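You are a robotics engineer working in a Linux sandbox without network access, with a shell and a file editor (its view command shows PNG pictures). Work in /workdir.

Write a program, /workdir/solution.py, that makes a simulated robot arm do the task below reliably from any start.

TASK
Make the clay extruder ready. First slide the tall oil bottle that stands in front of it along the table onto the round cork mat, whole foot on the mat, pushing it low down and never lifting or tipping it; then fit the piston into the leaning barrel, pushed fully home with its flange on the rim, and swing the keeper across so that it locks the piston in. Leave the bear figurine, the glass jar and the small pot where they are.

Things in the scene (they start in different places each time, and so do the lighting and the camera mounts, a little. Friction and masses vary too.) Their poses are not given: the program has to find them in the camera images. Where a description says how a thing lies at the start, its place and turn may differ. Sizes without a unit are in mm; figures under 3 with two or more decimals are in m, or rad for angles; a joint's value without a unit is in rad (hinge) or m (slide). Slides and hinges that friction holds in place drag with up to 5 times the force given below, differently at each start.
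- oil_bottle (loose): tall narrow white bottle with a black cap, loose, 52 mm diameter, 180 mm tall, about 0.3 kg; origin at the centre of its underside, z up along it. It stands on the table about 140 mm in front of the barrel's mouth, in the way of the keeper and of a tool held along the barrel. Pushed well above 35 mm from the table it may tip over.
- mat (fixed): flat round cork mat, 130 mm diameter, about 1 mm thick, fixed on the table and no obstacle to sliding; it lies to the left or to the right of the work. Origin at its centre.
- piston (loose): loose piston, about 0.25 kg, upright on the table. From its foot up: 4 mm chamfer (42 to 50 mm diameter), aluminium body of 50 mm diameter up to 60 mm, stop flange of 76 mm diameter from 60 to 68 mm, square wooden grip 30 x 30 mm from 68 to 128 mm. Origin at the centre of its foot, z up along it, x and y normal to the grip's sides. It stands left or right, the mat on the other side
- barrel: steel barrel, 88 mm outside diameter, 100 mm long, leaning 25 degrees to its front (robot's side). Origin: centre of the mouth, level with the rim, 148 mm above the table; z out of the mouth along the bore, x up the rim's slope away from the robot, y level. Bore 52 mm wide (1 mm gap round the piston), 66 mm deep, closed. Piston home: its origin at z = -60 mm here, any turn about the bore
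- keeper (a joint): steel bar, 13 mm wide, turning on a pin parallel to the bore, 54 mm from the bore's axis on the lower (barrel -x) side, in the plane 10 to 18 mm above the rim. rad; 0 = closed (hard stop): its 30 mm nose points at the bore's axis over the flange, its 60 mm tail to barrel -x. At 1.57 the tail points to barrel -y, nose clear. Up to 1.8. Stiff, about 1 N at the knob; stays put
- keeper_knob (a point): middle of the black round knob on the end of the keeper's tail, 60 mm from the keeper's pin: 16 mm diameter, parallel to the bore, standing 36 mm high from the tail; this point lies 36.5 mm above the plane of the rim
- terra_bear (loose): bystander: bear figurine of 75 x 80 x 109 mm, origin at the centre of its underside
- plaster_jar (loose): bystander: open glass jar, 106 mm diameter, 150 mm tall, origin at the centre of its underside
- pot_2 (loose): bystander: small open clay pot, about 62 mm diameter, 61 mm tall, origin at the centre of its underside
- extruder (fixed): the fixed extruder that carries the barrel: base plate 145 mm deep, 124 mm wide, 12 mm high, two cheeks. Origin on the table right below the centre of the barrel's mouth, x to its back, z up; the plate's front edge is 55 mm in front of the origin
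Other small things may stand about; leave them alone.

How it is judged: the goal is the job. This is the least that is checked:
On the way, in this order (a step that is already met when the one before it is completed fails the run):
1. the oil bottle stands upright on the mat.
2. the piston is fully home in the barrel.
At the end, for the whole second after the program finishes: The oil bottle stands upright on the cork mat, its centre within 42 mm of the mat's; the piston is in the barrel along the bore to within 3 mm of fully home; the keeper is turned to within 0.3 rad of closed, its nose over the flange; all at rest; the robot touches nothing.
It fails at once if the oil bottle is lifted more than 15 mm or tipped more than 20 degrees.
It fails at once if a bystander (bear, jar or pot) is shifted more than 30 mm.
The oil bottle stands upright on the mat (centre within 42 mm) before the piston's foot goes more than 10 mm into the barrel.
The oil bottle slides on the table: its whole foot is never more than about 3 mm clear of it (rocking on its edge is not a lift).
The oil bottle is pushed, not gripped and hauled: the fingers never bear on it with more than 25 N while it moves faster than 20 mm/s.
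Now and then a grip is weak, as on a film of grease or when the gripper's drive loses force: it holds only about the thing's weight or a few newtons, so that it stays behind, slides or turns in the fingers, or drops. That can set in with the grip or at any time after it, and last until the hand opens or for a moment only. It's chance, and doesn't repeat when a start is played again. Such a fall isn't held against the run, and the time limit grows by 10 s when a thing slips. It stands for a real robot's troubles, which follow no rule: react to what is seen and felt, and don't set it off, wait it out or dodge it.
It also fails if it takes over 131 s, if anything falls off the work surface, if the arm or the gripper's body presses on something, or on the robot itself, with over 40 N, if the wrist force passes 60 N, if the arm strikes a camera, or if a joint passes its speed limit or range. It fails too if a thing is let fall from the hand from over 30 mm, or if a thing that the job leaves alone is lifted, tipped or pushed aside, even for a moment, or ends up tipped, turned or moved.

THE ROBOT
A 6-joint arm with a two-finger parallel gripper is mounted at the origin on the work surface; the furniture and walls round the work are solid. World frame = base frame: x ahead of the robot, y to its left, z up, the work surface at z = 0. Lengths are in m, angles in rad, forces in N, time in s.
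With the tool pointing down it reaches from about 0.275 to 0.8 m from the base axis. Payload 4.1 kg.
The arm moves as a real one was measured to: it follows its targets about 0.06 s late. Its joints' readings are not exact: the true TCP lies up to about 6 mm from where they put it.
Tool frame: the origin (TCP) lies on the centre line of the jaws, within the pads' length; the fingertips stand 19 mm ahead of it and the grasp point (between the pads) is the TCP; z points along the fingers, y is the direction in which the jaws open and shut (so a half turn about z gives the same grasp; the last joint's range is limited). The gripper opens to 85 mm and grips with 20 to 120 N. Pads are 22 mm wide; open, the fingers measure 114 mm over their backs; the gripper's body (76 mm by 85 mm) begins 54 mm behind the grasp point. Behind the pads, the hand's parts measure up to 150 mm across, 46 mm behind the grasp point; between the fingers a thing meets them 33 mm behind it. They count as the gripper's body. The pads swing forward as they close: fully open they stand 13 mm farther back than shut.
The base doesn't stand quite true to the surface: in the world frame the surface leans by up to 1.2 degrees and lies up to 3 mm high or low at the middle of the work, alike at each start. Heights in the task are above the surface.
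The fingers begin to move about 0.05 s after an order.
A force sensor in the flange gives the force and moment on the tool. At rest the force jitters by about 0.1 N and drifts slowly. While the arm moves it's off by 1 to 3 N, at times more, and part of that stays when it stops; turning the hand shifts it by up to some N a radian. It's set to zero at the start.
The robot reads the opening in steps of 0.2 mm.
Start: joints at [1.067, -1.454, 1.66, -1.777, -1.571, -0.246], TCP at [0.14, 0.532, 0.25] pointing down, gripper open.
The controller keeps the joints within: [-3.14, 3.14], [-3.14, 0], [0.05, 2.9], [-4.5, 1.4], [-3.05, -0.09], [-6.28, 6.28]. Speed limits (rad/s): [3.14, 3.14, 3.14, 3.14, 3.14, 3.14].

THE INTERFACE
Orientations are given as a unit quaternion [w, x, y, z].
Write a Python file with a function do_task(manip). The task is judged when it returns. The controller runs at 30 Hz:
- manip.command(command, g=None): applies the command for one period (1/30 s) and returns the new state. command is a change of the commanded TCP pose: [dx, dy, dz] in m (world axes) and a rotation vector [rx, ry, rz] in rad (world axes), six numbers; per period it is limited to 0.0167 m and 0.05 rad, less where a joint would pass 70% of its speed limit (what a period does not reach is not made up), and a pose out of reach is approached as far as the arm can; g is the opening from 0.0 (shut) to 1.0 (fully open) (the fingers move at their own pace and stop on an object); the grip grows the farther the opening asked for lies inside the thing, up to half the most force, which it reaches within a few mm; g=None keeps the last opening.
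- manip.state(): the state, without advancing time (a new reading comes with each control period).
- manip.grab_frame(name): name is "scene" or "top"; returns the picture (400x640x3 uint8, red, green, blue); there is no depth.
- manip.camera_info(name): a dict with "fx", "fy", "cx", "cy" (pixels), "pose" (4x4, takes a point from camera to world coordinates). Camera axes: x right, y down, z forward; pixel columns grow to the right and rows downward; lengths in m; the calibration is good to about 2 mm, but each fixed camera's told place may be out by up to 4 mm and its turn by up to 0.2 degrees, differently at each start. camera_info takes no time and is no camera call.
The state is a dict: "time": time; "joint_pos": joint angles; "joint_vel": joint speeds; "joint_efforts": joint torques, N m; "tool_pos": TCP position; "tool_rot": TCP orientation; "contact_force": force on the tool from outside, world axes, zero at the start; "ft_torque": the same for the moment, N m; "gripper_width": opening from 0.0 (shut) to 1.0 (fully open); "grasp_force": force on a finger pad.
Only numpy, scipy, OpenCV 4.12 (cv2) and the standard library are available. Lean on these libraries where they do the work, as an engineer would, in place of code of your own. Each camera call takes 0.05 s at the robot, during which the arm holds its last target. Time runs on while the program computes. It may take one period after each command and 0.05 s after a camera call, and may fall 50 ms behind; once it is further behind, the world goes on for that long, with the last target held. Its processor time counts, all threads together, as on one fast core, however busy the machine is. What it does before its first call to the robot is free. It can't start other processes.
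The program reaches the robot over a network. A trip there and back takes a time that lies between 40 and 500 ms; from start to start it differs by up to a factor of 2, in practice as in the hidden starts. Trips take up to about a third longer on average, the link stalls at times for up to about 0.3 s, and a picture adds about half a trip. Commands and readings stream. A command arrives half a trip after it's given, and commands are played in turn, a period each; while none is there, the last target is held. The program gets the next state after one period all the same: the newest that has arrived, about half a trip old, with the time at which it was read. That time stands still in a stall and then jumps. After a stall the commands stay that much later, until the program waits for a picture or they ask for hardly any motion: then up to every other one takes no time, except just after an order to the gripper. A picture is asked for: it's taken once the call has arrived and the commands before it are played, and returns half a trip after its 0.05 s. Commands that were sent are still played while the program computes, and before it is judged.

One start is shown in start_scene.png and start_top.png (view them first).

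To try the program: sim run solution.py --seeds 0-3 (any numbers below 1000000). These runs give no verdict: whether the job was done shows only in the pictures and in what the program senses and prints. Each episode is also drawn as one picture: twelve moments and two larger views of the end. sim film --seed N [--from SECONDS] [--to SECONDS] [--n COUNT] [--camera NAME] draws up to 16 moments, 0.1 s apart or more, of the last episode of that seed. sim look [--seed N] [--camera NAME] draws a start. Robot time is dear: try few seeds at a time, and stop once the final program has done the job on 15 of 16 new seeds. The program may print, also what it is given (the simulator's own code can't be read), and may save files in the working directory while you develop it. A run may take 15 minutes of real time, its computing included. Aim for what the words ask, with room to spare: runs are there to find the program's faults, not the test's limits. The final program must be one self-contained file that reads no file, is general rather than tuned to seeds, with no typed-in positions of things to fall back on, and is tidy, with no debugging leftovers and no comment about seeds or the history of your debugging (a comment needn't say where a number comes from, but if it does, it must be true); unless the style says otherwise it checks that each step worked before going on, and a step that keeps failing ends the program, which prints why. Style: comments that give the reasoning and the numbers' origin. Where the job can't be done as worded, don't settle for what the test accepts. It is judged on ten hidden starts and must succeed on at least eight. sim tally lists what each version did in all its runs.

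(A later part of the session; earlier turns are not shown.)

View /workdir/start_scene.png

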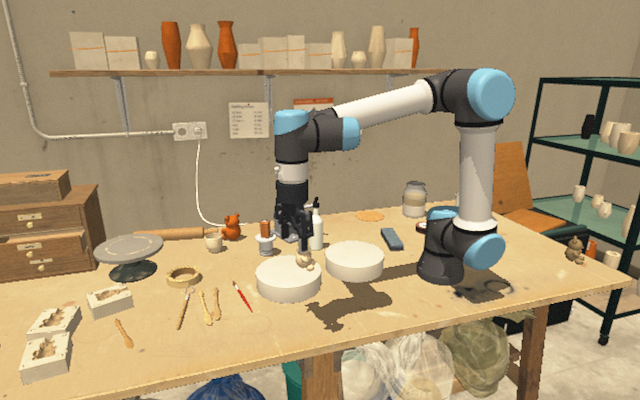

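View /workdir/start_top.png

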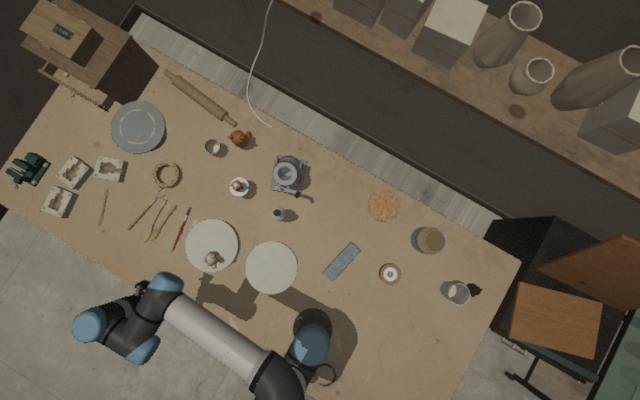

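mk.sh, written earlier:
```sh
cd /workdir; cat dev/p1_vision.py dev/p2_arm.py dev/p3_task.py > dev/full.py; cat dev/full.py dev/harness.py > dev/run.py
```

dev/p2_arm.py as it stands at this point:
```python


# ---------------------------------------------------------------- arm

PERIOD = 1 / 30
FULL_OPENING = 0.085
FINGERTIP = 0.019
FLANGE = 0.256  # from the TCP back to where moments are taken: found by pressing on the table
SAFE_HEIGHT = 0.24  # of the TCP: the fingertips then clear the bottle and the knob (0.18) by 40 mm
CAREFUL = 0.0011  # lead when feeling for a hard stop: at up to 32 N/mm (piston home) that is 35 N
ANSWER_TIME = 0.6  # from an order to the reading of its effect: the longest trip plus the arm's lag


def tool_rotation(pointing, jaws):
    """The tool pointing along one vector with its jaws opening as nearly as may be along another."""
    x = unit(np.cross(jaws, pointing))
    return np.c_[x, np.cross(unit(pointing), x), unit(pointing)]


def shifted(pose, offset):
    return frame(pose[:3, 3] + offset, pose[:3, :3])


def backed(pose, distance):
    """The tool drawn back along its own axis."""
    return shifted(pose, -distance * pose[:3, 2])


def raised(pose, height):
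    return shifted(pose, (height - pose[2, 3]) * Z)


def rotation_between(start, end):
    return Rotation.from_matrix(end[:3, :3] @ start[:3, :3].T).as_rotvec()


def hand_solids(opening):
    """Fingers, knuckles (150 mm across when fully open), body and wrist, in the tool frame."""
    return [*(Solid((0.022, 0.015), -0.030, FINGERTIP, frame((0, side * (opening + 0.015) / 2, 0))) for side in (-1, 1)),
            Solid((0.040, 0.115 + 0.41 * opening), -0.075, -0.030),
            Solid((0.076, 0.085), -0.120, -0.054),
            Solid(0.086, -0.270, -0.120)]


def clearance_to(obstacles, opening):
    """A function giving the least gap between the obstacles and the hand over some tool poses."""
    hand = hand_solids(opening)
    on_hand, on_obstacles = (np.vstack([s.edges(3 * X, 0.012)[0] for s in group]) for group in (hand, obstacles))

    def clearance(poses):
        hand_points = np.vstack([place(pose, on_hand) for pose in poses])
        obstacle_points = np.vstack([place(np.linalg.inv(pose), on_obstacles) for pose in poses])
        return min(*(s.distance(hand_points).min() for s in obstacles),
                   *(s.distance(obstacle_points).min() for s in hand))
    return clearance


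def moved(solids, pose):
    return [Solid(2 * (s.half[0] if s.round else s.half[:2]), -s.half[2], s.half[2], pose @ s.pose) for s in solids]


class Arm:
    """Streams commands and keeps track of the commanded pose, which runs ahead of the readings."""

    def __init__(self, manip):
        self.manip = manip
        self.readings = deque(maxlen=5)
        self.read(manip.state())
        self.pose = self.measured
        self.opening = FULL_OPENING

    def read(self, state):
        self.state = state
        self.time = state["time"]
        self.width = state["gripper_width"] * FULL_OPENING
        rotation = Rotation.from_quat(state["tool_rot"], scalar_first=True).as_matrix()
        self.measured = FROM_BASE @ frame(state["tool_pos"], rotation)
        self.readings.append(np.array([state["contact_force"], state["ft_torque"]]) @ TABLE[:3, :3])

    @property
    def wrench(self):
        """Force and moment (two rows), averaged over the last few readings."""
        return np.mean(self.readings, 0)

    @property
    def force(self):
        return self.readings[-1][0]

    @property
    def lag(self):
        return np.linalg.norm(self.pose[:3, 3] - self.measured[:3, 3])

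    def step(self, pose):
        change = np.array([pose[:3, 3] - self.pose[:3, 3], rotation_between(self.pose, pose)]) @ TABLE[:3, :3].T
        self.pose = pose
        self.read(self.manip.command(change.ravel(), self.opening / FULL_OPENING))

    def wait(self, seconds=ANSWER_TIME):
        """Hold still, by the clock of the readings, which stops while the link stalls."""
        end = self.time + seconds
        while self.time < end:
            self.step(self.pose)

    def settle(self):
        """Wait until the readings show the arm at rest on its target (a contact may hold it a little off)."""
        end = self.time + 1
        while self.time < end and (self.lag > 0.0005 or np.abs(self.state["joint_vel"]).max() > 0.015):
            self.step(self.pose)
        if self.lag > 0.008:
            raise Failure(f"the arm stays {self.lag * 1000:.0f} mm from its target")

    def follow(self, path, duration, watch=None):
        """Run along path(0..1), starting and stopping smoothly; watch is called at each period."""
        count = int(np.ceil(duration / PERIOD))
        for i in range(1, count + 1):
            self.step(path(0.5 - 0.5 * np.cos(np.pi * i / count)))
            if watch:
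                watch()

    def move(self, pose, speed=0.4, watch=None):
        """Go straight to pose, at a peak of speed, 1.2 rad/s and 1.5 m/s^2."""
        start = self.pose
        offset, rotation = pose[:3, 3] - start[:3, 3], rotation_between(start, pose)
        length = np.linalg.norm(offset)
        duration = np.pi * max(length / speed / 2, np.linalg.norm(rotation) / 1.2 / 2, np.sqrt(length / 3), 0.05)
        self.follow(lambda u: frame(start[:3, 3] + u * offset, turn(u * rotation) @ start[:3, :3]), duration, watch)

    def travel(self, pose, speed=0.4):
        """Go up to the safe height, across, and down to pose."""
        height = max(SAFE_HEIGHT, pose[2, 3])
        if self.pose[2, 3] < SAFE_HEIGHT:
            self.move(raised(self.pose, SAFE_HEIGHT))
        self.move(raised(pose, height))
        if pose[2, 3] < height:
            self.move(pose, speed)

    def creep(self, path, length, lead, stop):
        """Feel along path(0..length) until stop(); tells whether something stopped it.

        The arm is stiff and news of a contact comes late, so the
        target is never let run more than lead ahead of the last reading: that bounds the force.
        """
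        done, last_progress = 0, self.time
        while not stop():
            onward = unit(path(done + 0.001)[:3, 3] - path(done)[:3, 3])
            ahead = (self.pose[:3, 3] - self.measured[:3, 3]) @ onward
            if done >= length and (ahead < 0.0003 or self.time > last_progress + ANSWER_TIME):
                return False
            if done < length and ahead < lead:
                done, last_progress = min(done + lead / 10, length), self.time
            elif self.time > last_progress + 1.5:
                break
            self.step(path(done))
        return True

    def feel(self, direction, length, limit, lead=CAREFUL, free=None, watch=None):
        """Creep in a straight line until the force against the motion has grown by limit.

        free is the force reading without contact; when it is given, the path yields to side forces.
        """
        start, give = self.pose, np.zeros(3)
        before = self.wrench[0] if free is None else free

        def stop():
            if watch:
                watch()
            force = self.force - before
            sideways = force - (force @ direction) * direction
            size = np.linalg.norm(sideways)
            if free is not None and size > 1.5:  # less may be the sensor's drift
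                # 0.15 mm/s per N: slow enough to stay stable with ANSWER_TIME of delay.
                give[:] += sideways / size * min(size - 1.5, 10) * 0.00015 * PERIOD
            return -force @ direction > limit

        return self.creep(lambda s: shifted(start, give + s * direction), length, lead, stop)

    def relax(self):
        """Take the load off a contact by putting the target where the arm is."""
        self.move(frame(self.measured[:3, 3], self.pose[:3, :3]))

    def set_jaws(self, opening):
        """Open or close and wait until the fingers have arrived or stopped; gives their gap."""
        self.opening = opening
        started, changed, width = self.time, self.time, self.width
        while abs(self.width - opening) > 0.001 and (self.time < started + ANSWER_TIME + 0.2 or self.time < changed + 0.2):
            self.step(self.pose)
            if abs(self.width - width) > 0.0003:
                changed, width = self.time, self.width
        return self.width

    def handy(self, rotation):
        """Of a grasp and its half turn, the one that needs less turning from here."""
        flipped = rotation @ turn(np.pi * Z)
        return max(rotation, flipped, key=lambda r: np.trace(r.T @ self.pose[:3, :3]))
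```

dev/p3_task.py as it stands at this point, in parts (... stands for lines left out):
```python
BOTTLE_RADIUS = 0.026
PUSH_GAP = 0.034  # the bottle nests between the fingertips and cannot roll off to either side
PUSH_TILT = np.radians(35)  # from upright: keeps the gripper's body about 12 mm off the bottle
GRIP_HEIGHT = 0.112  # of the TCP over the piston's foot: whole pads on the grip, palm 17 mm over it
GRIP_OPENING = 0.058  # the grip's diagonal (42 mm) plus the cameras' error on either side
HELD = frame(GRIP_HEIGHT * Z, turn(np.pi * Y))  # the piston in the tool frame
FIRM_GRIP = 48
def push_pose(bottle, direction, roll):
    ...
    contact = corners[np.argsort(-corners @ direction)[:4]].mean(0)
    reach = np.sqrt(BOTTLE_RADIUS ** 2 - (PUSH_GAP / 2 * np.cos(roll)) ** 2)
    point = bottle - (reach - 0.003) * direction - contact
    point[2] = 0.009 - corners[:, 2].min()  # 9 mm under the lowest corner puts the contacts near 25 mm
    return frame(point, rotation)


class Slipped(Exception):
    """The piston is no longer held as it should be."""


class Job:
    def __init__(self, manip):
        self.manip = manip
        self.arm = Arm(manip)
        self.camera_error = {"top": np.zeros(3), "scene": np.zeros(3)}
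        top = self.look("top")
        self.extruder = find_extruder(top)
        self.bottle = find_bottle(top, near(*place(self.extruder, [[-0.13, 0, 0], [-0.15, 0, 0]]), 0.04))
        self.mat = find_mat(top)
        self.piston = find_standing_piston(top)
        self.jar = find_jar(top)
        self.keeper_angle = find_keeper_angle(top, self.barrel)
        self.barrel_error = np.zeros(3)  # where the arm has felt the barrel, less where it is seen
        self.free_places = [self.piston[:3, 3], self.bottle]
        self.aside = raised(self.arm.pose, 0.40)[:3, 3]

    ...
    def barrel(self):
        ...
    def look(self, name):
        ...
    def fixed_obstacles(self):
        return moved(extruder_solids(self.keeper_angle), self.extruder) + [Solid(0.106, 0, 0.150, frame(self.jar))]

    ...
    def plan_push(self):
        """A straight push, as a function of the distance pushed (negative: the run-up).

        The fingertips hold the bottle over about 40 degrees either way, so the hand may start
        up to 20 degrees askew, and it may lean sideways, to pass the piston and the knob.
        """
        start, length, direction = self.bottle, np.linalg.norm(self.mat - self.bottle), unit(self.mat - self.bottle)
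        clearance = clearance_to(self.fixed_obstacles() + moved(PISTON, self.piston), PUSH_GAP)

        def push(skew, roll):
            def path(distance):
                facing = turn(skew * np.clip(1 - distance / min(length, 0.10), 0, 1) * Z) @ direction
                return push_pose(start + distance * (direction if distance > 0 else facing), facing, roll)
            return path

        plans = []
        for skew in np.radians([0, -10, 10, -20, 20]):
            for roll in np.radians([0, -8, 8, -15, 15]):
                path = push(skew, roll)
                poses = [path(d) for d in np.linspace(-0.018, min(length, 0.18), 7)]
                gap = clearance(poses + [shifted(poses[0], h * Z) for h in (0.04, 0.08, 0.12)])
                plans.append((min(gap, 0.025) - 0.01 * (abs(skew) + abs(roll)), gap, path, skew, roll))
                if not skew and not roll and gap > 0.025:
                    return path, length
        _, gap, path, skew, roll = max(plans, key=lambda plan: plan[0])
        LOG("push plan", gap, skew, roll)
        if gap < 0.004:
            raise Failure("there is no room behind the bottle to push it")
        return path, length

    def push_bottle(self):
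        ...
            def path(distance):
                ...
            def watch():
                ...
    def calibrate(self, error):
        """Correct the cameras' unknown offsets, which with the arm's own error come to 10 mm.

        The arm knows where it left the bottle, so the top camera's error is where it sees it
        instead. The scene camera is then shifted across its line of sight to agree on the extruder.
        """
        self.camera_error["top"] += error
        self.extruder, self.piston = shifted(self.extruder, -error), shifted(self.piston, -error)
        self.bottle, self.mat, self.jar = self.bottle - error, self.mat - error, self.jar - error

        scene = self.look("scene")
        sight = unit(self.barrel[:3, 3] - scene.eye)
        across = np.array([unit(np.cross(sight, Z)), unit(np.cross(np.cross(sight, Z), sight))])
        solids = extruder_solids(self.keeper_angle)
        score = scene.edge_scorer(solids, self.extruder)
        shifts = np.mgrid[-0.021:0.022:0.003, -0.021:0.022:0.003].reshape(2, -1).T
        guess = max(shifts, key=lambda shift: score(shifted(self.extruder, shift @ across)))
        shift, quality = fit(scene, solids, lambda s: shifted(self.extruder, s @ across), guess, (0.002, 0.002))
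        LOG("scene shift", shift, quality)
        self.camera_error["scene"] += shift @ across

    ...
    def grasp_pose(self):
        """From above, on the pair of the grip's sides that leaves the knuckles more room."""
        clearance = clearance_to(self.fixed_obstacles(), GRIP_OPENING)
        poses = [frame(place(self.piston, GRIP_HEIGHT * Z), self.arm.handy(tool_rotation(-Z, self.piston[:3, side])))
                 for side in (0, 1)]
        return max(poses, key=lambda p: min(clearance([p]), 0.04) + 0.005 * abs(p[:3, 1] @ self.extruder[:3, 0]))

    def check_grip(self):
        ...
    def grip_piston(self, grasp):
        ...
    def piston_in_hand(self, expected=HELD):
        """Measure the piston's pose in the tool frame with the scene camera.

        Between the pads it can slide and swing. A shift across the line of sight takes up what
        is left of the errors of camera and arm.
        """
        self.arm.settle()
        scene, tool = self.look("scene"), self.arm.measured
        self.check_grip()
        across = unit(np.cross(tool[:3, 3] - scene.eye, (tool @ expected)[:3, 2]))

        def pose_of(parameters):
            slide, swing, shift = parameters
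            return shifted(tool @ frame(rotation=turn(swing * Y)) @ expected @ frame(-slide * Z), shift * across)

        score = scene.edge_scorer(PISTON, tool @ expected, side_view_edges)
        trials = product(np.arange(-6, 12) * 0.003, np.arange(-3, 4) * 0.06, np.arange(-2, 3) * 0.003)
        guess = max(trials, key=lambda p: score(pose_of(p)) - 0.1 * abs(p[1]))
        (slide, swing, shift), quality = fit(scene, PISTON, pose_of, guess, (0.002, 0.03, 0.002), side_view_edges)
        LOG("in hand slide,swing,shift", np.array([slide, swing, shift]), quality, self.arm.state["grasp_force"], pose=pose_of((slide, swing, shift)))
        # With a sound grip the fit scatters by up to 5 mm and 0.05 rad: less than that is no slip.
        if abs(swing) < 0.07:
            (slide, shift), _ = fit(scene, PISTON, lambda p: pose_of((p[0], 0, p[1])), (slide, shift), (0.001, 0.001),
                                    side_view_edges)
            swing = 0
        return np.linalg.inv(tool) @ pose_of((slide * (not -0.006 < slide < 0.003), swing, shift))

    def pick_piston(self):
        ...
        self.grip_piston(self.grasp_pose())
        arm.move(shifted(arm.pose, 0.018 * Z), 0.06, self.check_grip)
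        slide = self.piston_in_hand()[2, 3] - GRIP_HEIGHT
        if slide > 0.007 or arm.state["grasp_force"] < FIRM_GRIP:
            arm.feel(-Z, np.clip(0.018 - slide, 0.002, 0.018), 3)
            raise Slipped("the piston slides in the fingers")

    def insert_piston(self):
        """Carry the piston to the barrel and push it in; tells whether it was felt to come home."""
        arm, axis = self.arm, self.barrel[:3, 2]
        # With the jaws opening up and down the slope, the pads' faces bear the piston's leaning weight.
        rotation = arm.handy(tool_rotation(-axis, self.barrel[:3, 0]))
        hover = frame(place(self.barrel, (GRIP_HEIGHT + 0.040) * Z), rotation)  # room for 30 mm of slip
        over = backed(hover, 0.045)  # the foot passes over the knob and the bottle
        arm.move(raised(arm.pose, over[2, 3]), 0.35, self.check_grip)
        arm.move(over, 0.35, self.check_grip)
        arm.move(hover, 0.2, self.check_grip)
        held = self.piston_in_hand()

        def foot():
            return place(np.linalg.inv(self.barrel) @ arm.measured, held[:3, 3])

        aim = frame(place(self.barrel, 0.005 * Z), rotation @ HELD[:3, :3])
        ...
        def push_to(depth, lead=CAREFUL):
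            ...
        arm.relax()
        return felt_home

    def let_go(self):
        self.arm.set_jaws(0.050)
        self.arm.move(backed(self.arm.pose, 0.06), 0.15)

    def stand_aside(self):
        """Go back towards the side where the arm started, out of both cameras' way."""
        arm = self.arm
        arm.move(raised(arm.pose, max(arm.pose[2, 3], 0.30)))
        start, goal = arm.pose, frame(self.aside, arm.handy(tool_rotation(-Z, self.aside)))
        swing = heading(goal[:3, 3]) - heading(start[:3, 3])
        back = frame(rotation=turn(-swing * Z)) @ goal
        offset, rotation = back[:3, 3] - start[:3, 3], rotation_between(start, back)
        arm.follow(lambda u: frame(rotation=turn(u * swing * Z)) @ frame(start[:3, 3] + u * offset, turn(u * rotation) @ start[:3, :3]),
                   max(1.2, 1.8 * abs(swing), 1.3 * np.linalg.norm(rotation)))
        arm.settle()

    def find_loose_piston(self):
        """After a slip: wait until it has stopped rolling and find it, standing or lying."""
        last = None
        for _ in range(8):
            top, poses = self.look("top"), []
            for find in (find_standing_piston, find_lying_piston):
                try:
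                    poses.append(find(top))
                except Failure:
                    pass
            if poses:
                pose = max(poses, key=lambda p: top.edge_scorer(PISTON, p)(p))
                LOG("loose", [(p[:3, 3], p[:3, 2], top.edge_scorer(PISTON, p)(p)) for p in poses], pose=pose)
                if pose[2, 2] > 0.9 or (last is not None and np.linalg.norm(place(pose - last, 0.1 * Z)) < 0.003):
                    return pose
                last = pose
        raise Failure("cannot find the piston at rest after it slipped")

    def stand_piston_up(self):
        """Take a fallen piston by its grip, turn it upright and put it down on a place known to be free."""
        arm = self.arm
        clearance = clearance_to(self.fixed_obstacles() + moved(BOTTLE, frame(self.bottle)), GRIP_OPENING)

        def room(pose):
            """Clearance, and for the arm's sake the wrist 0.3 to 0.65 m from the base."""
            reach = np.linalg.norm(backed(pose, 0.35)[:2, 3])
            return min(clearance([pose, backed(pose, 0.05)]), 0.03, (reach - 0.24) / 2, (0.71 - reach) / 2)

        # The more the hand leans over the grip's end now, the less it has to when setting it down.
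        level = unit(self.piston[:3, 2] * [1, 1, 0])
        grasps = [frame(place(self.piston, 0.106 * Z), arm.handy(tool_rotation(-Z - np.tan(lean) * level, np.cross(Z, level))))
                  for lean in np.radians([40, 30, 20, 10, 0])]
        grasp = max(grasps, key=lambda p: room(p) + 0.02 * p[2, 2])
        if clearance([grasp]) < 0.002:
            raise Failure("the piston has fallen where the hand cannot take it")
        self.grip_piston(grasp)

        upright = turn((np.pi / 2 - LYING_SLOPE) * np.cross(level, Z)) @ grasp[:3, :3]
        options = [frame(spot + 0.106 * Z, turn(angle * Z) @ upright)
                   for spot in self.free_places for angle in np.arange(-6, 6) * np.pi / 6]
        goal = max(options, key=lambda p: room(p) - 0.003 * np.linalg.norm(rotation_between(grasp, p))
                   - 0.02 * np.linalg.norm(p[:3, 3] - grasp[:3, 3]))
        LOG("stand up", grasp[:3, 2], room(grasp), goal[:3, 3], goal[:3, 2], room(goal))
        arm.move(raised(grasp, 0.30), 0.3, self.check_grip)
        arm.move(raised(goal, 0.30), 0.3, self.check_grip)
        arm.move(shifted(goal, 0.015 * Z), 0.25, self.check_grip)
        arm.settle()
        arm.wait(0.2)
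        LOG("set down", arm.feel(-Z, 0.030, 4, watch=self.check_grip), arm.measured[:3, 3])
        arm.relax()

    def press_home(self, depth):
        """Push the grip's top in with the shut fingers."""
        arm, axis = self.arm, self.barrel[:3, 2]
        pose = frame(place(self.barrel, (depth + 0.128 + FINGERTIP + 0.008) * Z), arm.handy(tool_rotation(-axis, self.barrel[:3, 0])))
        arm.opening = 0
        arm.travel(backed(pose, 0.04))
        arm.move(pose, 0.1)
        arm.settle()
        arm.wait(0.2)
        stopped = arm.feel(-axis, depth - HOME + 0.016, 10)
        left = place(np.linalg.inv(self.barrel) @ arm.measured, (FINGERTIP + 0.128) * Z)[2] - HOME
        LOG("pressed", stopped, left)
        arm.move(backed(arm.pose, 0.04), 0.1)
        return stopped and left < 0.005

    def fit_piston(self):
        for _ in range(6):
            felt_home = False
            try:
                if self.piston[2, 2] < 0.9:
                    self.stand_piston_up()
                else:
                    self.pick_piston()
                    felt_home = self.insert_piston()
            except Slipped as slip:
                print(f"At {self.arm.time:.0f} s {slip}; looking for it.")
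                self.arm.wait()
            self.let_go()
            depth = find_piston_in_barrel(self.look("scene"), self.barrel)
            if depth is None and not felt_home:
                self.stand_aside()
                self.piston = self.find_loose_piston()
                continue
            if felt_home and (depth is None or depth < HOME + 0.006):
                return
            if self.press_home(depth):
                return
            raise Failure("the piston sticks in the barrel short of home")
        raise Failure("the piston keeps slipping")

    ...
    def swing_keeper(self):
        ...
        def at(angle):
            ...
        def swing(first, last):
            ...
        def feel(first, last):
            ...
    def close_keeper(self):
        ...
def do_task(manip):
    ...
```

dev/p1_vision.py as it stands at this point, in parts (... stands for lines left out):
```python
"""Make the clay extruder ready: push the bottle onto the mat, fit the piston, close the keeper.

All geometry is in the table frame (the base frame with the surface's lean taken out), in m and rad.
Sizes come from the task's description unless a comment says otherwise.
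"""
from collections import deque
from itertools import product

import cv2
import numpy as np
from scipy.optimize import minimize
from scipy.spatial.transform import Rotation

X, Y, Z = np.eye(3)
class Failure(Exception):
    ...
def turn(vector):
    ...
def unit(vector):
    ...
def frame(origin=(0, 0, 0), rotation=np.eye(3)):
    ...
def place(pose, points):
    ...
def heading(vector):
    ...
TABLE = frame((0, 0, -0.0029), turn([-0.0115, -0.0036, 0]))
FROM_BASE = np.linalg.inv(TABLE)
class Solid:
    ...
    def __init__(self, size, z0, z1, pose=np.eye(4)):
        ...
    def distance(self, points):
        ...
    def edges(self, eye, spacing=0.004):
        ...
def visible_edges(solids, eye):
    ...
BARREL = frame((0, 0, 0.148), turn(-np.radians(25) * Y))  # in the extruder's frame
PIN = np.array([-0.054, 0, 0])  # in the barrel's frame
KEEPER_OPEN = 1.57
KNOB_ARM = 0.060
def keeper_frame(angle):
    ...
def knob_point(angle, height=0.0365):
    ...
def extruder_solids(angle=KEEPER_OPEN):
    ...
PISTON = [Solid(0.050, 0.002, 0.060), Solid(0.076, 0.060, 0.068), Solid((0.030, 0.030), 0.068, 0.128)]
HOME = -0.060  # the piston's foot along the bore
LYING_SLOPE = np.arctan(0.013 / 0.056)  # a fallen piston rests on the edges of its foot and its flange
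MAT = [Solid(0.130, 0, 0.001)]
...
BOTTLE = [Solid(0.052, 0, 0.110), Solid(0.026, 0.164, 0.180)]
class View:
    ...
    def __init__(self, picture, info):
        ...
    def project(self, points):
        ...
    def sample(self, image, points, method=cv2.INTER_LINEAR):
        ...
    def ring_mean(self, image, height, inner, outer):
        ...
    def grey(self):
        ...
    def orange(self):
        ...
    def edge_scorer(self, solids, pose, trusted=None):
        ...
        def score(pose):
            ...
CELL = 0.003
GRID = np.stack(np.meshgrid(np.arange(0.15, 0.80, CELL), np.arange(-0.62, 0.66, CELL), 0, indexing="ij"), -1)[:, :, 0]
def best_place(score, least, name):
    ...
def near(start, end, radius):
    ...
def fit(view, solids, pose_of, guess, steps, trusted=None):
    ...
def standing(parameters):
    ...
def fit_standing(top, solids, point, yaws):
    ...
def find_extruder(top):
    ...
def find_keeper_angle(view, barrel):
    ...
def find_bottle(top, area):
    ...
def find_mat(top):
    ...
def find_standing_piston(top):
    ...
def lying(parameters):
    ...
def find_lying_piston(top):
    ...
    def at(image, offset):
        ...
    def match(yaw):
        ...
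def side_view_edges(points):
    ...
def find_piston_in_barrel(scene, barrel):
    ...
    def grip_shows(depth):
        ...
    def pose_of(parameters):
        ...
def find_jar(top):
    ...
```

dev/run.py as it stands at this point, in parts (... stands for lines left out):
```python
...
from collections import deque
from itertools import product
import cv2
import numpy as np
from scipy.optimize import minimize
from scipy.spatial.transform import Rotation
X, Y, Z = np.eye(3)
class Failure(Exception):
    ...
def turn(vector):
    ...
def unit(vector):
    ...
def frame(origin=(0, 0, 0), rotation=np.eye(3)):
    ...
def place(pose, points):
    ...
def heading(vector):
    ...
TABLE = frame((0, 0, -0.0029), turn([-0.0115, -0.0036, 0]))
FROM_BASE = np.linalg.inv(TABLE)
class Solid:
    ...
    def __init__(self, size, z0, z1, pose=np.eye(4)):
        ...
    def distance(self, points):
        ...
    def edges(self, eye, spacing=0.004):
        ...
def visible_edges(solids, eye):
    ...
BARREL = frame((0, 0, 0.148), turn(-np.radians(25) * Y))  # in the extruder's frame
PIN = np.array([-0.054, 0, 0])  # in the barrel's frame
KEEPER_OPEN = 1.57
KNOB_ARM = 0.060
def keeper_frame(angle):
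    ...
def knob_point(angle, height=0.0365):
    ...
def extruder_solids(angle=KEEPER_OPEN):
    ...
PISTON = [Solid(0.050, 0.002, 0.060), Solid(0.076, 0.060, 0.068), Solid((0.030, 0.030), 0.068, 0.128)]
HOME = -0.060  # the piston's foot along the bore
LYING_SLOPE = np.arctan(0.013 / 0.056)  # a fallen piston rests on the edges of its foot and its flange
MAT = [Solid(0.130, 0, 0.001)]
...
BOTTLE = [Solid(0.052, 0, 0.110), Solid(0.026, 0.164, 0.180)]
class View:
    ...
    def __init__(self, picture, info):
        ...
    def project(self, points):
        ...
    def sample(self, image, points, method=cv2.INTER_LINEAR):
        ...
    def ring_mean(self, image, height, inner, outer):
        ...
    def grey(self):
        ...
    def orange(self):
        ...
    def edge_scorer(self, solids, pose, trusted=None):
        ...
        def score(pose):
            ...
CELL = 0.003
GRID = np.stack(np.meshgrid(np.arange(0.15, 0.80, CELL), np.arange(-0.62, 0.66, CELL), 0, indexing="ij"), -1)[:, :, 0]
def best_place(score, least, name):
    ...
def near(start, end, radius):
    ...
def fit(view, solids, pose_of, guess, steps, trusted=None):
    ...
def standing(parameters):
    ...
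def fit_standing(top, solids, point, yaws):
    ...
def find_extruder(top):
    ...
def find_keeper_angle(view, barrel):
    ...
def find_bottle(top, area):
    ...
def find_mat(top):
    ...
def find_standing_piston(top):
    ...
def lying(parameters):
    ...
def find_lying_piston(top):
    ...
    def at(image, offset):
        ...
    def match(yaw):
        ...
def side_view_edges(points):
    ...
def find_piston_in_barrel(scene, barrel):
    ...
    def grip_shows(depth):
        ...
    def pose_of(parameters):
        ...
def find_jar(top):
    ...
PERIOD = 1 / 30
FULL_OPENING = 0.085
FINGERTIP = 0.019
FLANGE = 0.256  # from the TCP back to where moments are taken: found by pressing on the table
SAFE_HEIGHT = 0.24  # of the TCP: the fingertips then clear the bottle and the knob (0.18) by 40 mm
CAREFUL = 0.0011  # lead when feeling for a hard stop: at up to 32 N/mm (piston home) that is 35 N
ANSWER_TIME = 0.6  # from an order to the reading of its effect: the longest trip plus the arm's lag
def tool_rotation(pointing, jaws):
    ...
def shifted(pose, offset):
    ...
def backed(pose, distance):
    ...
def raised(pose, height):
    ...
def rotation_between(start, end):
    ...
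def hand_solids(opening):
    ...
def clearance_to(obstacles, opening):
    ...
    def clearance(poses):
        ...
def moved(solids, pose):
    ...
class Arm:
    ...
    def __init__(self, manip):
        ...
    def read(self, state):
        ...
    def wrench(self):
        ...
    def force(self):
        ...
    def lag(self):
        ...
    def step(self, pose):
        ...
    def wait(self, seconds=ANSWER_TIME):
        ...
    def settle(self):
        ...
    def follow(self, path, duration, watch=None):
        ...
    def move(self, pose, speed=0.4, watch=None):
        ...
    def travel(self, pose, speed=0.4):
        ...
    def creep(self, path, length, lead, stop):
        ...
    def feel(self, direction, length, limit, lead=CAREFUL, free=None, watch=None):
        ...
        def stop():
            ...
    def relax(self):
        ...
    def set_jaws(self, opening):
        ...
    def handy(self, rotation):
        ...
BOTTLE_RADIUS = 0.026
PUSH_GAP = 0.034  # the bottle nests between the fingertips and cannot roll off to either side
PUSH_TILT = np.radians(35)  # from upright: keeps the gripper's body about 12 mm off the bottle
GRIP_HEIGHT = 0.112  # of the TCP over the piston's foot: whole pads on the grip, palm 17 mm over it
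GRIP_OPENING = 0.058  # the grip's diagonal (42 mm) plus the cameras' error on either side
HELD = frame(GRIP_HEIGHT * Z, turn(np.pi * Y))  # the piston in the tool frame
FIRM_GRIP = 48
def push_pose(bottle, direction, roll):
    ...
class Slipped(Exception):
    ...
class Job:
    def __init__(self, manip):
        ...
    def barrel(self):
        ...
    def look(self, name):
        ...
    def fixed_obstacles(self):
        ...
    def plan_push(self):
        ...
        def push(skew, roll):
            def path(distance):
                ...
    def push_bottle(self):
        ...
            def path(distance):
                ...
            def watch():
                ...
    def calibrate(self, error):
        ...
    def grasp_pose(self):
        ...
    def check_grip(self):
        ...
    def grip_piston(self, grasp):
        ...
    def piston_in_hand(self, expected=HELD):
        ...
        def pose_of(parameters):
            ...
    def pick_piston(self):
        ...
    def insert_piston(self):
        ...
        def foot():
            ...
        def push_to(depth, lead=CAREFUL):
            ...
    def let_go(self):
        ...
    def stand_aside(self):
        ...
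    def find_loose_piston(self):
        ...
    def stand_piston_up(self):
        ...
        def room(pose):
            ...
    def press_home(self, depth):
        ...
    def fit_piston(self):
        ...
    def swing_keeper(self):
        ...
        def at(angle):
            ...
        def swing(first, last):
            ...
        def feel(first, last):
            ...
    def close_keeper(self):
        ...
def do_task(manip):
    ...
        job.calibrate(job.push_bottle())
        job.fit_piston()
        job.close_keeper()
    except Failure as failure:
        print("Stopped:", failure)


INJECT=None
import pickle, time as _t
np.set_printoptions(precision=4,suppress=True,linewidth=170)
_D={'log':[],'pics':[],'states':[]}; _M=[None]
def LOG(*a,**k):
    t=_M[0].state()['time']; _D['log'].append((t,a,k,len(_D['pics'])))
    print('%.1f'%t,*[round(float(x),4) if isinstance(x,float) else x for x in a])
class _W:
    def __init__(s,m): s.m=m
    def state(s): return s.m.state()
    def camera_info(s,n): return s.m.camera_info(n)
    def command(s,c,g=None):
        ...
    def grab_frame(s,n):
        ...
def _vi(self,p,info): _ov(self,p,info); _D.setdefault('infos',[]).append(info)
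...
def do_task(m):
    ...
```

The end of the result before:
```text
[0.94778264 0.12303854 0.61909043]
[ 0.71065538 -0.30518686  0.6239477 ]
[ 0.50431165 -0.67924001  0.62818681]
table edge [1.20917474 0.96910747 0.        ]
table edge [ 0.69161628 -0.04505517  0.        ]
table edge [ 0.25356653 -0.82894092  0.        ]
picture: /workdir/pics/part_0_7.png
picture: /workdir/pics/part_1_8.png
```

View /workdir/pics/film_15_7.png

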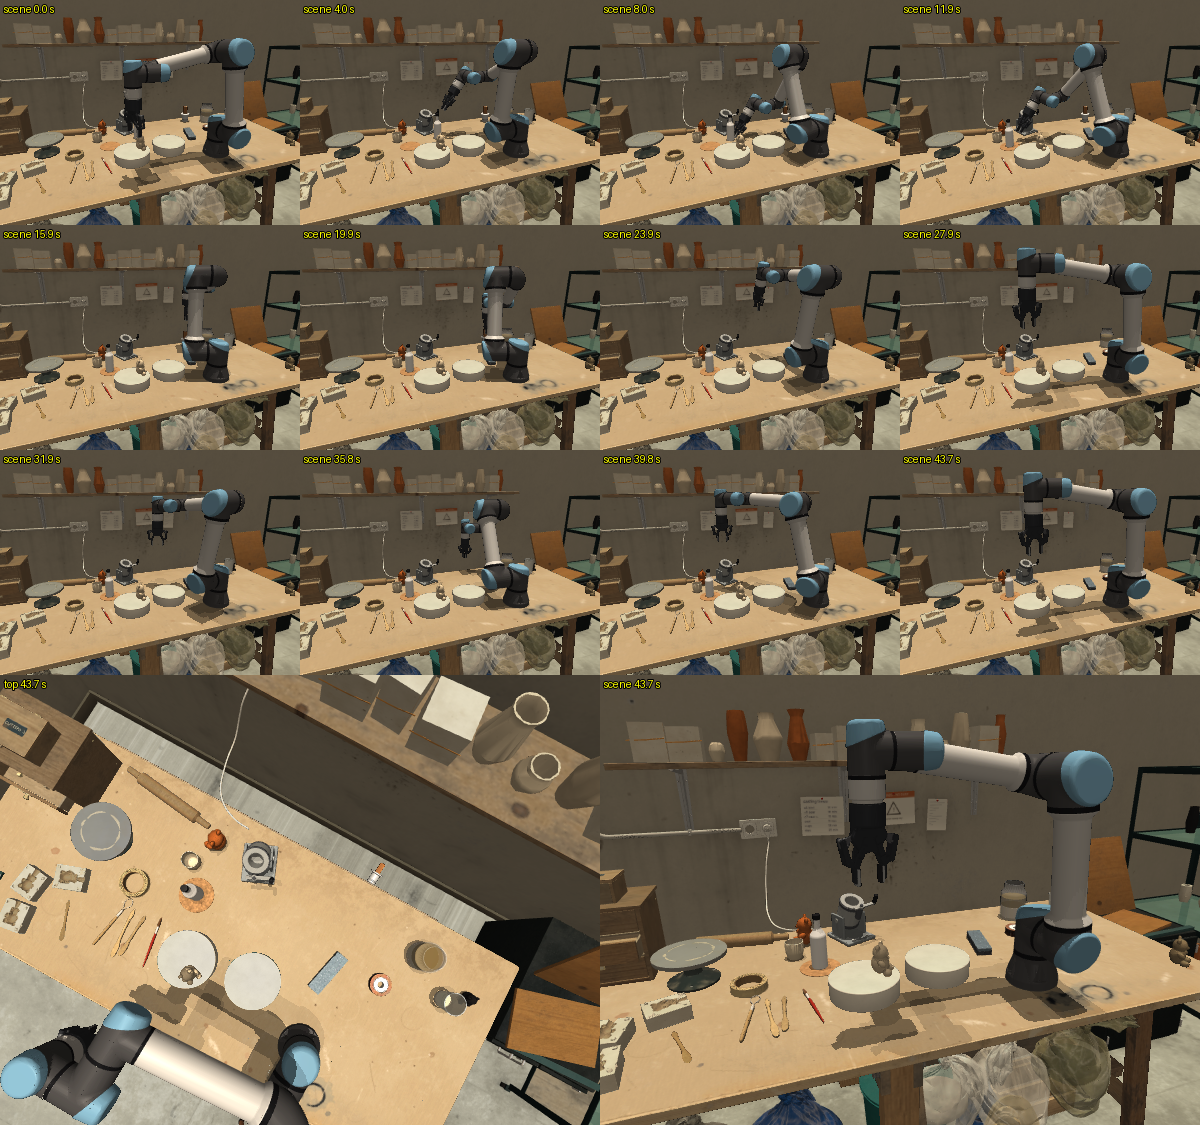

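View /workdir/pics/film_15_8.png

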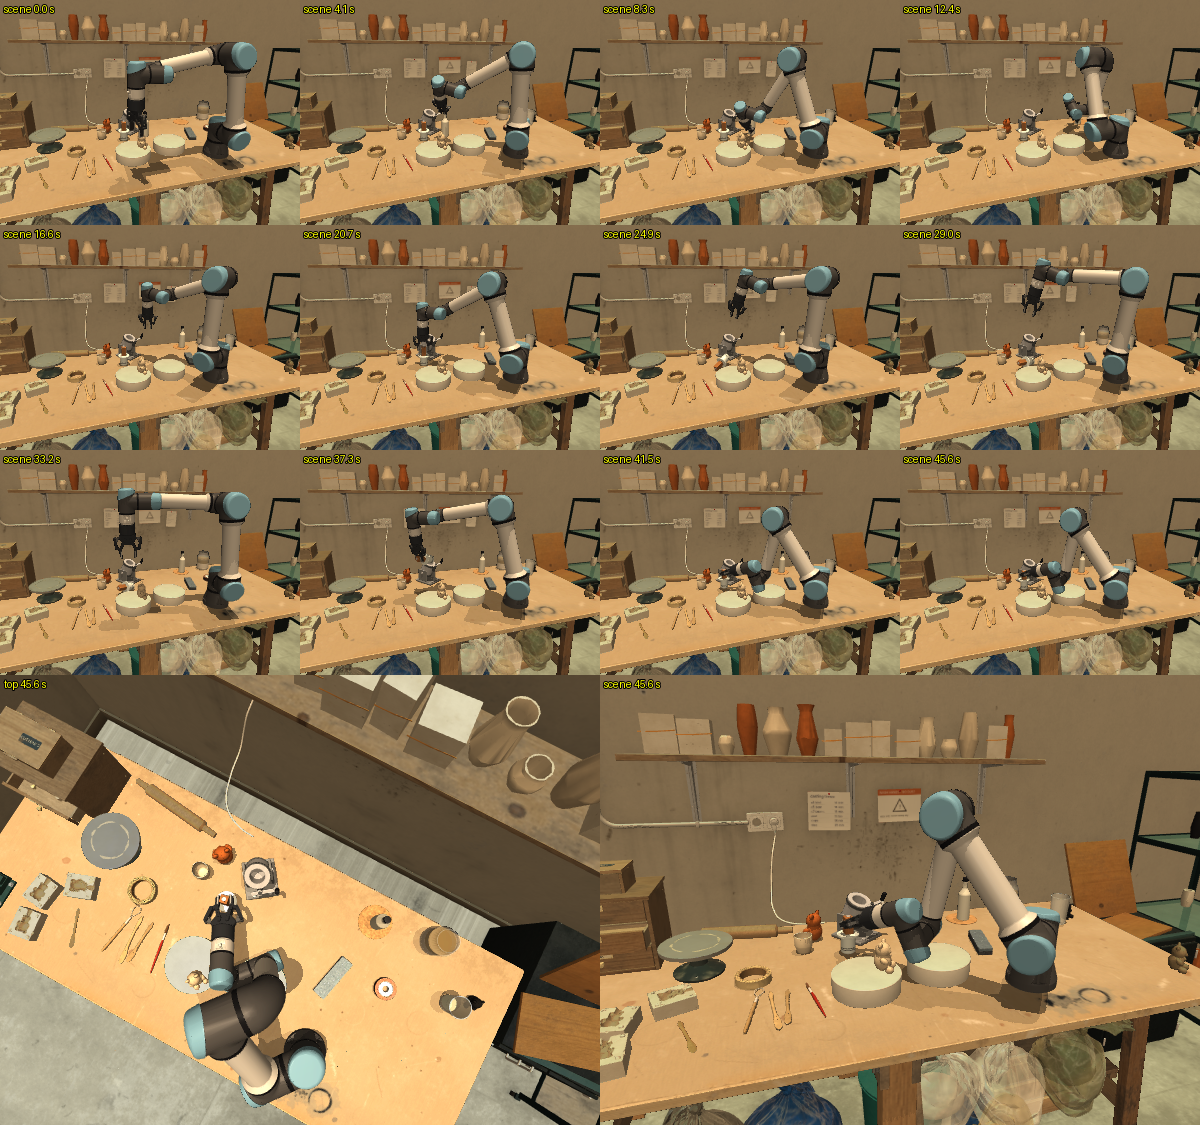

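```bash
cd /workdir; python3 - <<'E'
s=open('dev/p1_vision.py').read()
s+='''

def find_bear(top):
    """The one big orange thing."""
    return best_place(top.ring_mean(top.orange(), 0.07, 0, 0.030), 0, "bear")
'''
open('dev/p1_vision.py','w').write(s)

s=open('dev/p2_arm.py').read()
s=s.replace('''def clearance_to(obstacles, opening):
    """A function giving the least gap between the obstacles and the hand over some tool poses."""
    hand = hand_solids(opening)
''','''def clearance_to(obstacles, hand):
    """A function giving the least gap between the obstacles and the hand over some tool poses."""
''')
s=s.replace('''def moved(solids''','''def wrist_room(pose):
    """How far the wrist is within its comfortable range: in reach, and well above the things on the table.

    Its centre lies 0.356 behind the TCP; the next joint's housing hangs 0.1 from there, square to
    the tool in the arm's plane, and is the lowest part when the tool leans towards the base.
    """
    centre = backed(pose, 0.356)[:3, 3]
    reach = np.linalg.norm(centre[:2])
    housing = centre + 0.1 * unit(np.cross(np.cross(Z, centre), pose[:3, 2]))
    return min(reach - 0.25, 0.80 - reach, housing[2] - 0.22)


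def moved(solids''')
s=s.replace('''        self.pose = pose
        self.read(self.manip.command(change.ravel(), self.opening / FULL_OPENING))
''','''        self.pose = pose
        # The controller drops what exceeds 0.0167 m or 0.05 rad a period, so split larger steps.
        parts = int(max(np.linalg.norm(change, axis=1) / (0.016, 0.048))) + 1
        for _ in range(parts):
            self.read(self.manip.command(change.ravel() / parts, self.opening / FULL_OPENING))
''')
s=s.replace('''    def move(self, pose, speed=0.4, watch=None):''','''    def move(self, pose, speed=0.4, watch=None):''').replace('''        self.follow(lambda u: frame(start[:3, 3] + u * offset, turn(u * rotation) @ start[:3, :3]), duration, watch)''','''        self.follow(lambda u: frame(start[:3, 3] + u * offset, turn(u * rotation) @ start[:3, :3]), duration, watch)''')
open('dev/p2_arm.py','w').write(s)

s=open('dev/p3_task.py').read()
s=s.replace("moved(PISTON, self.piston), PUSH_GAP)","moved(PISTON, self.piston), hand_solids(PUSH_GAP))").replace("clearance_to(self.fixed_obstacles(), GRIP_OPENING)","clearance_to(self.fixed_obstacles(), hand_solids(GRIP_OPENING))")
s=s.replace("        self.jar = find_jar(top)\n","        self.bystanders = [Solid(0.106, 0, 0.150, frame(find_jar(top))), Solid(0.090, 0, 0.109, frame(find_bear(top)))]\n")
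s=s.replace("[Solid(0.106, 0, 0.150, frame(self.jar))]","self.bystanders")
s=s.replace("self.bottle, self.mat, self.jar = self.bottle - error, self.mat - error, self.jar - error","self.bottle, self.bystanders = self.bottle - error, moved(self.bystanders, frame(-error))")
s=s.replace("        self.free_places = [self.piston[:3, 3], self.bottle]\n","        self.front = self.bottle  # a place known to be free once the bottle is gone\n")
s=s.replace('''        # With a sound grip the fit''','''        lower_grip = place(pose_of((slide, swing, shift)), [[0, 0, 0.075], [0, 0, 0.082]])
        if scene.sample(scene.orange(), lower_grip).max() < 0.5:  # the arm is in the way
            LOG("hidden")
            return expected
        # With a sound grip the fit''')
s=s.replace('''        arm.move(raised(arm.pose, over[2, 3]), 0.35, self.check_grip)
        arm.move(over, 0.35, self.check_grip)
''','''        self.bring_near()
        arm.move(raised(arm.pose, over[2, 3]), 0.35, self.check_grip)
        arm.move(over, 0.35, self.check_grip)
''')
s=s.replace('''    def insert_piston(self):''','''    def bring_near(self):
        """Carry the piston low towards the front of the extruder, as far as there is room.

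        Were it to drop from high up near the table's edge, it could go over it.
        """
        clearance = clearance_to(self.fixed_obstacles() + moved(BOTTLE, frame(self.bottle)),
                                 hand_solids(0.030) + moved(PISTON, HELD))
        start = goal = self.arm.pose
        offset = (self.front - start[:3, 3]) * [1, 1, 0] + 0.012 * Z
        for share in np.linspace(0.1, 1, 10):
            if clearance([shifted(start, share * offset)]) < 0.015:
                break
            goal = shifted(start, share * offset)
        LOG("near", share)
        self.arm.move(goal, 0.3, self.check_grip)

    def insert_piston(self):''')
a=s.index("    def stand_aside");b=s.index("    def press_home")
s=s[:a]+'''    def stand_aside(self):
        """Swing round the base to where the arm started, out of both cameras' way."""
        arm = self.arm
        arm.move(raised(arm.pose, max(arm.pose[2, 3], SAFE_HEIGHT)))
        start = arm.pose
        swing = heading(self.aside) - heading(start[:3, 3])
        offset = turn(-swing * Z) @ self.aside - start[:3, 3]
        rotation = rotation_between(start, frame(rotation=tool_rotation(-Z, start[:3, 1])))

        def path(u):
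            return frame(rotation=turn(u * swing * Z)) @ frame(start[:3, 3] + u * offset, turn(u * rotation) @ start[:3, :3])

        arm.follow(path, max(1.5, 2 * abs(swing)))
        arm.settle()

    def find_loose_piston(self):
        """After a slip: find it on the table, standing or lying, once it has stopped rolling."""
        last = None
        for _ in range(8):
            top, found = self.look("top"), []
            for find in (find_standing_piston, find_lying_piston):
                with suppress(Failure):
                    pose = find(top)
                    found.append((top.edge_scorer(PISTON, pose)(pose), pose))
            quality, pose = max(found, key=lambda candidate: candidate[0], default=(0, None))
            LOG("loose", [(round(q, 2), p[:3, 3], p[:3, 2]) for q, p in found], **({"pose": pose} if found else {}))
            if quality > 0.38:  # true matches score about 0.5 or more, false ones up to 0.33
                if is_upright(pose) or (last is not None and np.linalg.norm(place(pose - last, 0.1 * Z)) < 0.003):
                    return pose
                last = pose
        raise Failure("cannot find the piston at rest on the table after it slipped")

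    def stand_piston_up(self):
        """Take a fallen piston by its grip, turn it upright and put it down."""
        arm = self.arm
        clearance = clearance_to(self.fixed_obstacles() + moved(BOTTLE, frame(self.bottle)), hand_solids(GRIP_OPENING))

        def room(pose):
            return min(clearance([pose, backed(pose, 0.05)]), wrist_room(pose), 0.02)

        # The hand has to turn by 77 degrees, so it best starts leaning over the grip's end by half of that.
        hold = 0.106
        level = unit(self.piston[:3, 2] * [1, 1, 0])
        jaws = np.cross(Z, level)
        grasps = [frame(place(self.piston, hold * Z), arm.handy(tool_rotation(-Z - np.tan(lean) * level, jaws)))
                  for lean in np.radians([40, 30, 20, 10, 0])]
        grasp = max(grasps, key=lambda p: room(p) + 0.03 * p[2, 2])

        # It goes down where its body lay or where the bottle stood, with the hand leaning where there is room.
        upright = turn((LYING_SLOPE - np.pi / 2) * jaws) @ grasp[:3, :3]
        goals = [frame((*spot[:2], hold), turn(angle * Z) @ upright)
                 for spot in (place(self.piston, 0.045 * Z), self.front) for angle in np.arange(-5, 7) * np.pi / 6]
        goal = max(goals, key=lambda p: min(room(p), room(frame(p[:3, 3], tool_rotation(-Z, self.barrel[:3, 1]))))
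                   - 0.002 * np.linalg.norm(rotation_between(grasp, p)) - 0.01 * np.linalg.norm(p[:3, 3] - grasp[:3, 3]))
        LOG("stand up", grasp[:3, 2], room(grasp), goal[:3, 3], goal[:3, 2], room(goal))
        if min(room(grasp), room(goal)) < 0.002:
            raise Failure("the piston has fallen where the hand cannot stand it up")

        self.grip_piston(grasp)
        height = 0.17 if np.linalg.norm(goal[:2, 3] - grasp[:2, 3]) < 0.07 and room(grasp) >= 0.02 else 0.30
        arm.move(raised(grasp, height), 0.3, self.check_grip)
        arm.move(raised(goal, height), 0.3, self.check_grip)
        arm.move(shifted(goal, 0.010 * Z), 0.25, self.check_grip)
        arm.settle()
        arm.wait(0.2)
        LOG("set down", arm.feel(-Z, 0.025, 3, 0.0015, watch=self.check_grip), arm.measured[:3, 3])
        arm.relax()

'''+s[b:]
s=s.replace("if self.piston[2, 2] < 0.9:","if not is_upright(self.piston):").replace('''class Slipped(''','''def is_upright(pose):
    return pose[2, 2] > 0.9


class Slipped(''')
s=s.replace("self.aside = raised(self.arm.pose, 0.40)[:3, 3]","self.aside = raised(self.arm.pose, 0.30)[:3, 3]")
open('dev/p3_task.py','w').write(s)
E
sed -i 's/^from itertools/from contextlib import suppress\nfrom itertools/' dev/p1_vision.py
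sh dev/mk.sh; sed 's/^INJECT=None/INJECT=(1,75,14)/' dev/run.py > dev/inj.py; sim run dev/inj.py --seeds 7-9
```

```text
seed 7: ran (91.34 s, 1.97 s of it while the program computed)
  peaks (forces smoothed over 0.04 s; joint_speed as a share of its limit): {'wrist_N': 26.2, 'joint_speed': 0.63}
  printed:
    data/r_5561553116.pkl
    1.0 push plan 0.0259 -0.1745 0.0
    15.5 bottle miss [ 0.0036 -0.0029  0.    ] dir [0.2144 0.9768 0.    ] ext [0.6468 0.1357] -0.102 mat [0.5491 0.3691 0.    ] piston [ 0.4449 -0.336 ]
    16.1 scene shift [ 0.0017 -0.004 ] 0.5066
    18.2 grip 0.0295 57.5652
    19.7 in hand slide,swing,shift [0.0032 0.0169 0.0014] 0.4615 57.9691
    19.7 near 0.9
    At 23 s the piston has left the fingers; looking for it.
    29.1 loose [(np.float64(0.36), array([0.397 , 0.0472, 0.    ]), array([0., 0., 1.])), (np.float64(0.57), array([0.4772, 0.0578, 0.0238]), array([-0.9675, -0.1128,  0.2261]))]
    29.9 loose [(np.float64(0.36), array([0.3969, 0.0471, 0.    ]), array([0., 0., 1.])), (np.float64(0.57), array([0.4772, 0.0578, 0.0238]), array([-0.9675, -0.1134,  0.2261]))]
    29.9 stand up [ 0.1725  0.0202 -0.9848] 0.02 [0.4337 0.0527 0.106 ] [-0.5496  0.7378 -0.3918] 0.02
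    34.1 grip 0.037 59.6508
    40.0 set down True [0.4337 0.0527 0.1096]
    46.4 loose [(np.float64(0.66), array([0.4308, 0.0528, 0.    ]), array([0., 0., 1.])), (np.float64(0.2), array([0.3362, 0.4284, 0.0238]), array([0.5336, 0.8149, 0.2261]))]
    50.6 grip 0.0292 58.8367
    52.1 in hand slide,swing,shift [ 0.0001  0.0263 -0.0002] 0.5664 59.2683
    52.1 near 1.0
    56.1 in hand slide,swing,shift [-0.0008  0.0457 -0.0002] 0.6032 59.5152
    61.6 push to -0.011 False [-0.0006  0.     -0.0104] [-0.8631  0.2527 -0.098 ]
    62.2 in hand slide,swing,shift [ 0.0003  0.0461 -0.0016] 0.5817 59.5535
    64.1 push to -0.028 False [-0.0006  0.0001 -0.0274] [-0.8488  0.2982  0.1976]
    74.5 push to -0.065 True [-0.0004  0.0001 -0.0604] [-2.2014 -0.3215  6.7641]
    74.5 home True [-0.0004  0.0001 -0.0604] [0.0008 0.0012 0.0516]
    76.3 in barrel [-0.0598 -0.2625] 0.6176
    83.1 k1 False [-1.2922 -3.056  -0.7528]
    87.8 k2 True [-12.6459 -12.989   -0.2776] [-0.1145  0.0064  0.0463]
    89.8 keeper -0.1
    q [-0.89 -2.06  1.37 -2.76 -1.67 -4.74] [ 1.07 -0.99  2.56 -0.73 -0.97 -0.25]
seed 8: ran (40.91 s, 2.48 s of it while the program computed)
  peaks (forces smoothed over 0.04 s; joint_speed as a share of its limit): {'wrist_N': 5.42, 'joint_speed': 0.39}
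  printed:
    data/r_5561549542.pkl
    1.1 push plan 0.0147 0.3491 -0.2618
    18.3 bottle miss [-0.0041 -0.004   0.    ] dir [-0.0535 -0.9986  0.    ] ext [0.6122 0.1468] 0.1339 mat [ 0.454  -0.2794  0.    ] piston [0.5371 0.2697]
    19.0 scene shift [0.0016 0.0022] 0.501
    21.1 grip 0.0292 59.0476
    22.8 in hand slide,swing,shift [-0.0013 -0.0291 -0.0017] 0.6202 59.2102
    22.8 near 1.0
    At 27 s the piston has left the fingers; looking for it.
    33.5 loose [(np.float64(0.24), array([0.3009, 0.478 , 0.0238]), array([0.8323, 0.5061, 0.2261]))]
    34.4 loose [(np.float64(0.24), array([0.3132, 0.4739, 0.0238]), array([0.8638, 0.4503, 0.2261]))]
    35.2 loose [(np.float64(0.22), array([0.3416, 0.4309, 0.0238]), array([0.5536, 0.8015, 0.2261]))]
    36.1 loose [(np.float64(0.24), array([0.3073, 0.479 , 0.0238]), array([0.8796, 0.4184, 0.2261]))]
    36.9 loose [(np.float64(0.23), array([0.31  , 0.4795, 0.0238]), array([0.8694, 0.4394, 0.2261]))]
    37.8 loose [(np.float64(0.26), array([0.3273, 0.4763, 0.0238]), array([0.9454, 0.2346, 0.2261]))]
    38.6 loose [(np.float64(0.24), array([0.3098, 0.4746, 0.0238]), array([0.8218, 0.523 , 0.2261]))]
    39.4 loose [(np.float64(0.23), array([0.3077, 0.4804, 0.0238]), array([0.8703, 0.4376, 0.2261]))]
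    Stopped: cannot find the piston at rest on the table after it slipped
    q [-0.55 -1.71  1.53 -3.32 -2.23 -2.51] [ 1.07 -1.16  2.4  -1.6  -1.5  -0.25]
seed 9: ran (93.31 s, 1.93 s of it while the program computed)
  peaks (forces smoothed over 0.04 s; joint_speed as a share of its limit): {'wrist_N': 39.18, 'joint_speed': 0.5}
  printed:
    data/r_5562201189.pkl
    0.9 push plan 0.0276 0.0 -0.1396
    17.1 bottle miss [ 0.0022 -0.0012  0.    ] dir [-0.0326 -0.9995  0.    ] ext [0.6009 0.088 ] 0.1405 mat [ 0.4487 -0.2881  0.    ] piston [0.53   0.3131]
    17.7 scene shift [ 0.0045 -0.0047] 0.5442
    19.7 grip 0.0292 59.7807
    21.0 in hand slide,swing,shift [-0.0046 -0.0152 -0.0034] 0.5941 59.5268
    21.0 near 1.0
    At 25 s the piston has left the fingers; looking for it.
    30.8 loose [(np.float64(0.37), array([0.3466, 0.0245, 0.    ]), array([0., 0., 1.])), (np.float64(0.57), array([0.4223, 0.0418, 0.0238]), array([-0.951 , -0.2111,  0.2261]))]
    31.5 loose [(np.float64(0.37), array([0.3465, 0.0247, 0.    ]), array([0., 0., 1.])), (np.float64(0.57), array([0.4222, 0.0419, 0.0238]), array([-0.951 , -0.2109,  0.2261]))]
    31.6 stand up [ 0.  0. -1.] 0.02 [0.3794 0.0324 0.106 ] [-0.6581  0.7182 -0.2261] 0.02
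    36.0 grip 0.0297 15.1626
    37.3 grip 0.029 61.0131
    43.4 set down True [0.3795 0.0324 0.107 ]
    49.6 loose [(np.float64(0.67), array([0.3816, 0.0327, 0.    ]), array([0., 0., 1.])), (np.float64(0.19), array([0.3421, 0.4302, 0.0238]), array([0.5363, 0.8132, 0.2261]))]
    53.6 grip 0.0292 58.9788
    55.0 in hand slide,swing,shift [-0.008   0.1405 -0.0025] 0.6355 59.2836
    55.0 near 1.0
    59.0 in hand slide,swing,shift [-0.0007 -0.0042 -0.0028] 0.5926 59.5129
    62.3 push to -0.011 True [-0.0003  0.0002 -0.0023] [-2.3388  1.2049  7.5132]
    64.7 push to -0.011 False [-0.0006  0.0004 -0.0104] [-0.5603  1.144   0.3531]
    66.2 in hand slide,swing,shift [0.0001 0.0293 0.0009] 0.5818 59.9682
    67.9 push to -0.028 False [-0.0007  0.0005 -0.0275] [-1.1783  2.0674  0.4464]
    77.5 push to -0.065 True [-0.0008  0.0009 -0.0581] [-5.4766  3.7949 10.5483]
    77.5 home True [-0.0008  0.0009 -0.0581] [-0.003  -0.0004  0.0539]
    79.4 in barrel [-0.0578  0.2337] 0.6278
    86.5 k1 False [-0.749  -7.6082  1.1998]
    89.9 k2 True [ -3.4389 -15.8552  -3.46  ] [-0.1149  0.0061  0.0488]
    91.8 keeper -0.1
    q [-0.55 -2.09  1.38 -3.18 -2.21 -3.72] [ 1.07 -0.92  2.56 -0.61 -1.26 -0.15]
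seed 7 drawn, picture: /workdir/pics/film_18_7.png
seed 8 drawn, picture: /workdir/pics/film_18_8.png
seed 9 drawn, picture: /workdir/pics/film_18_9.png
3 run
```

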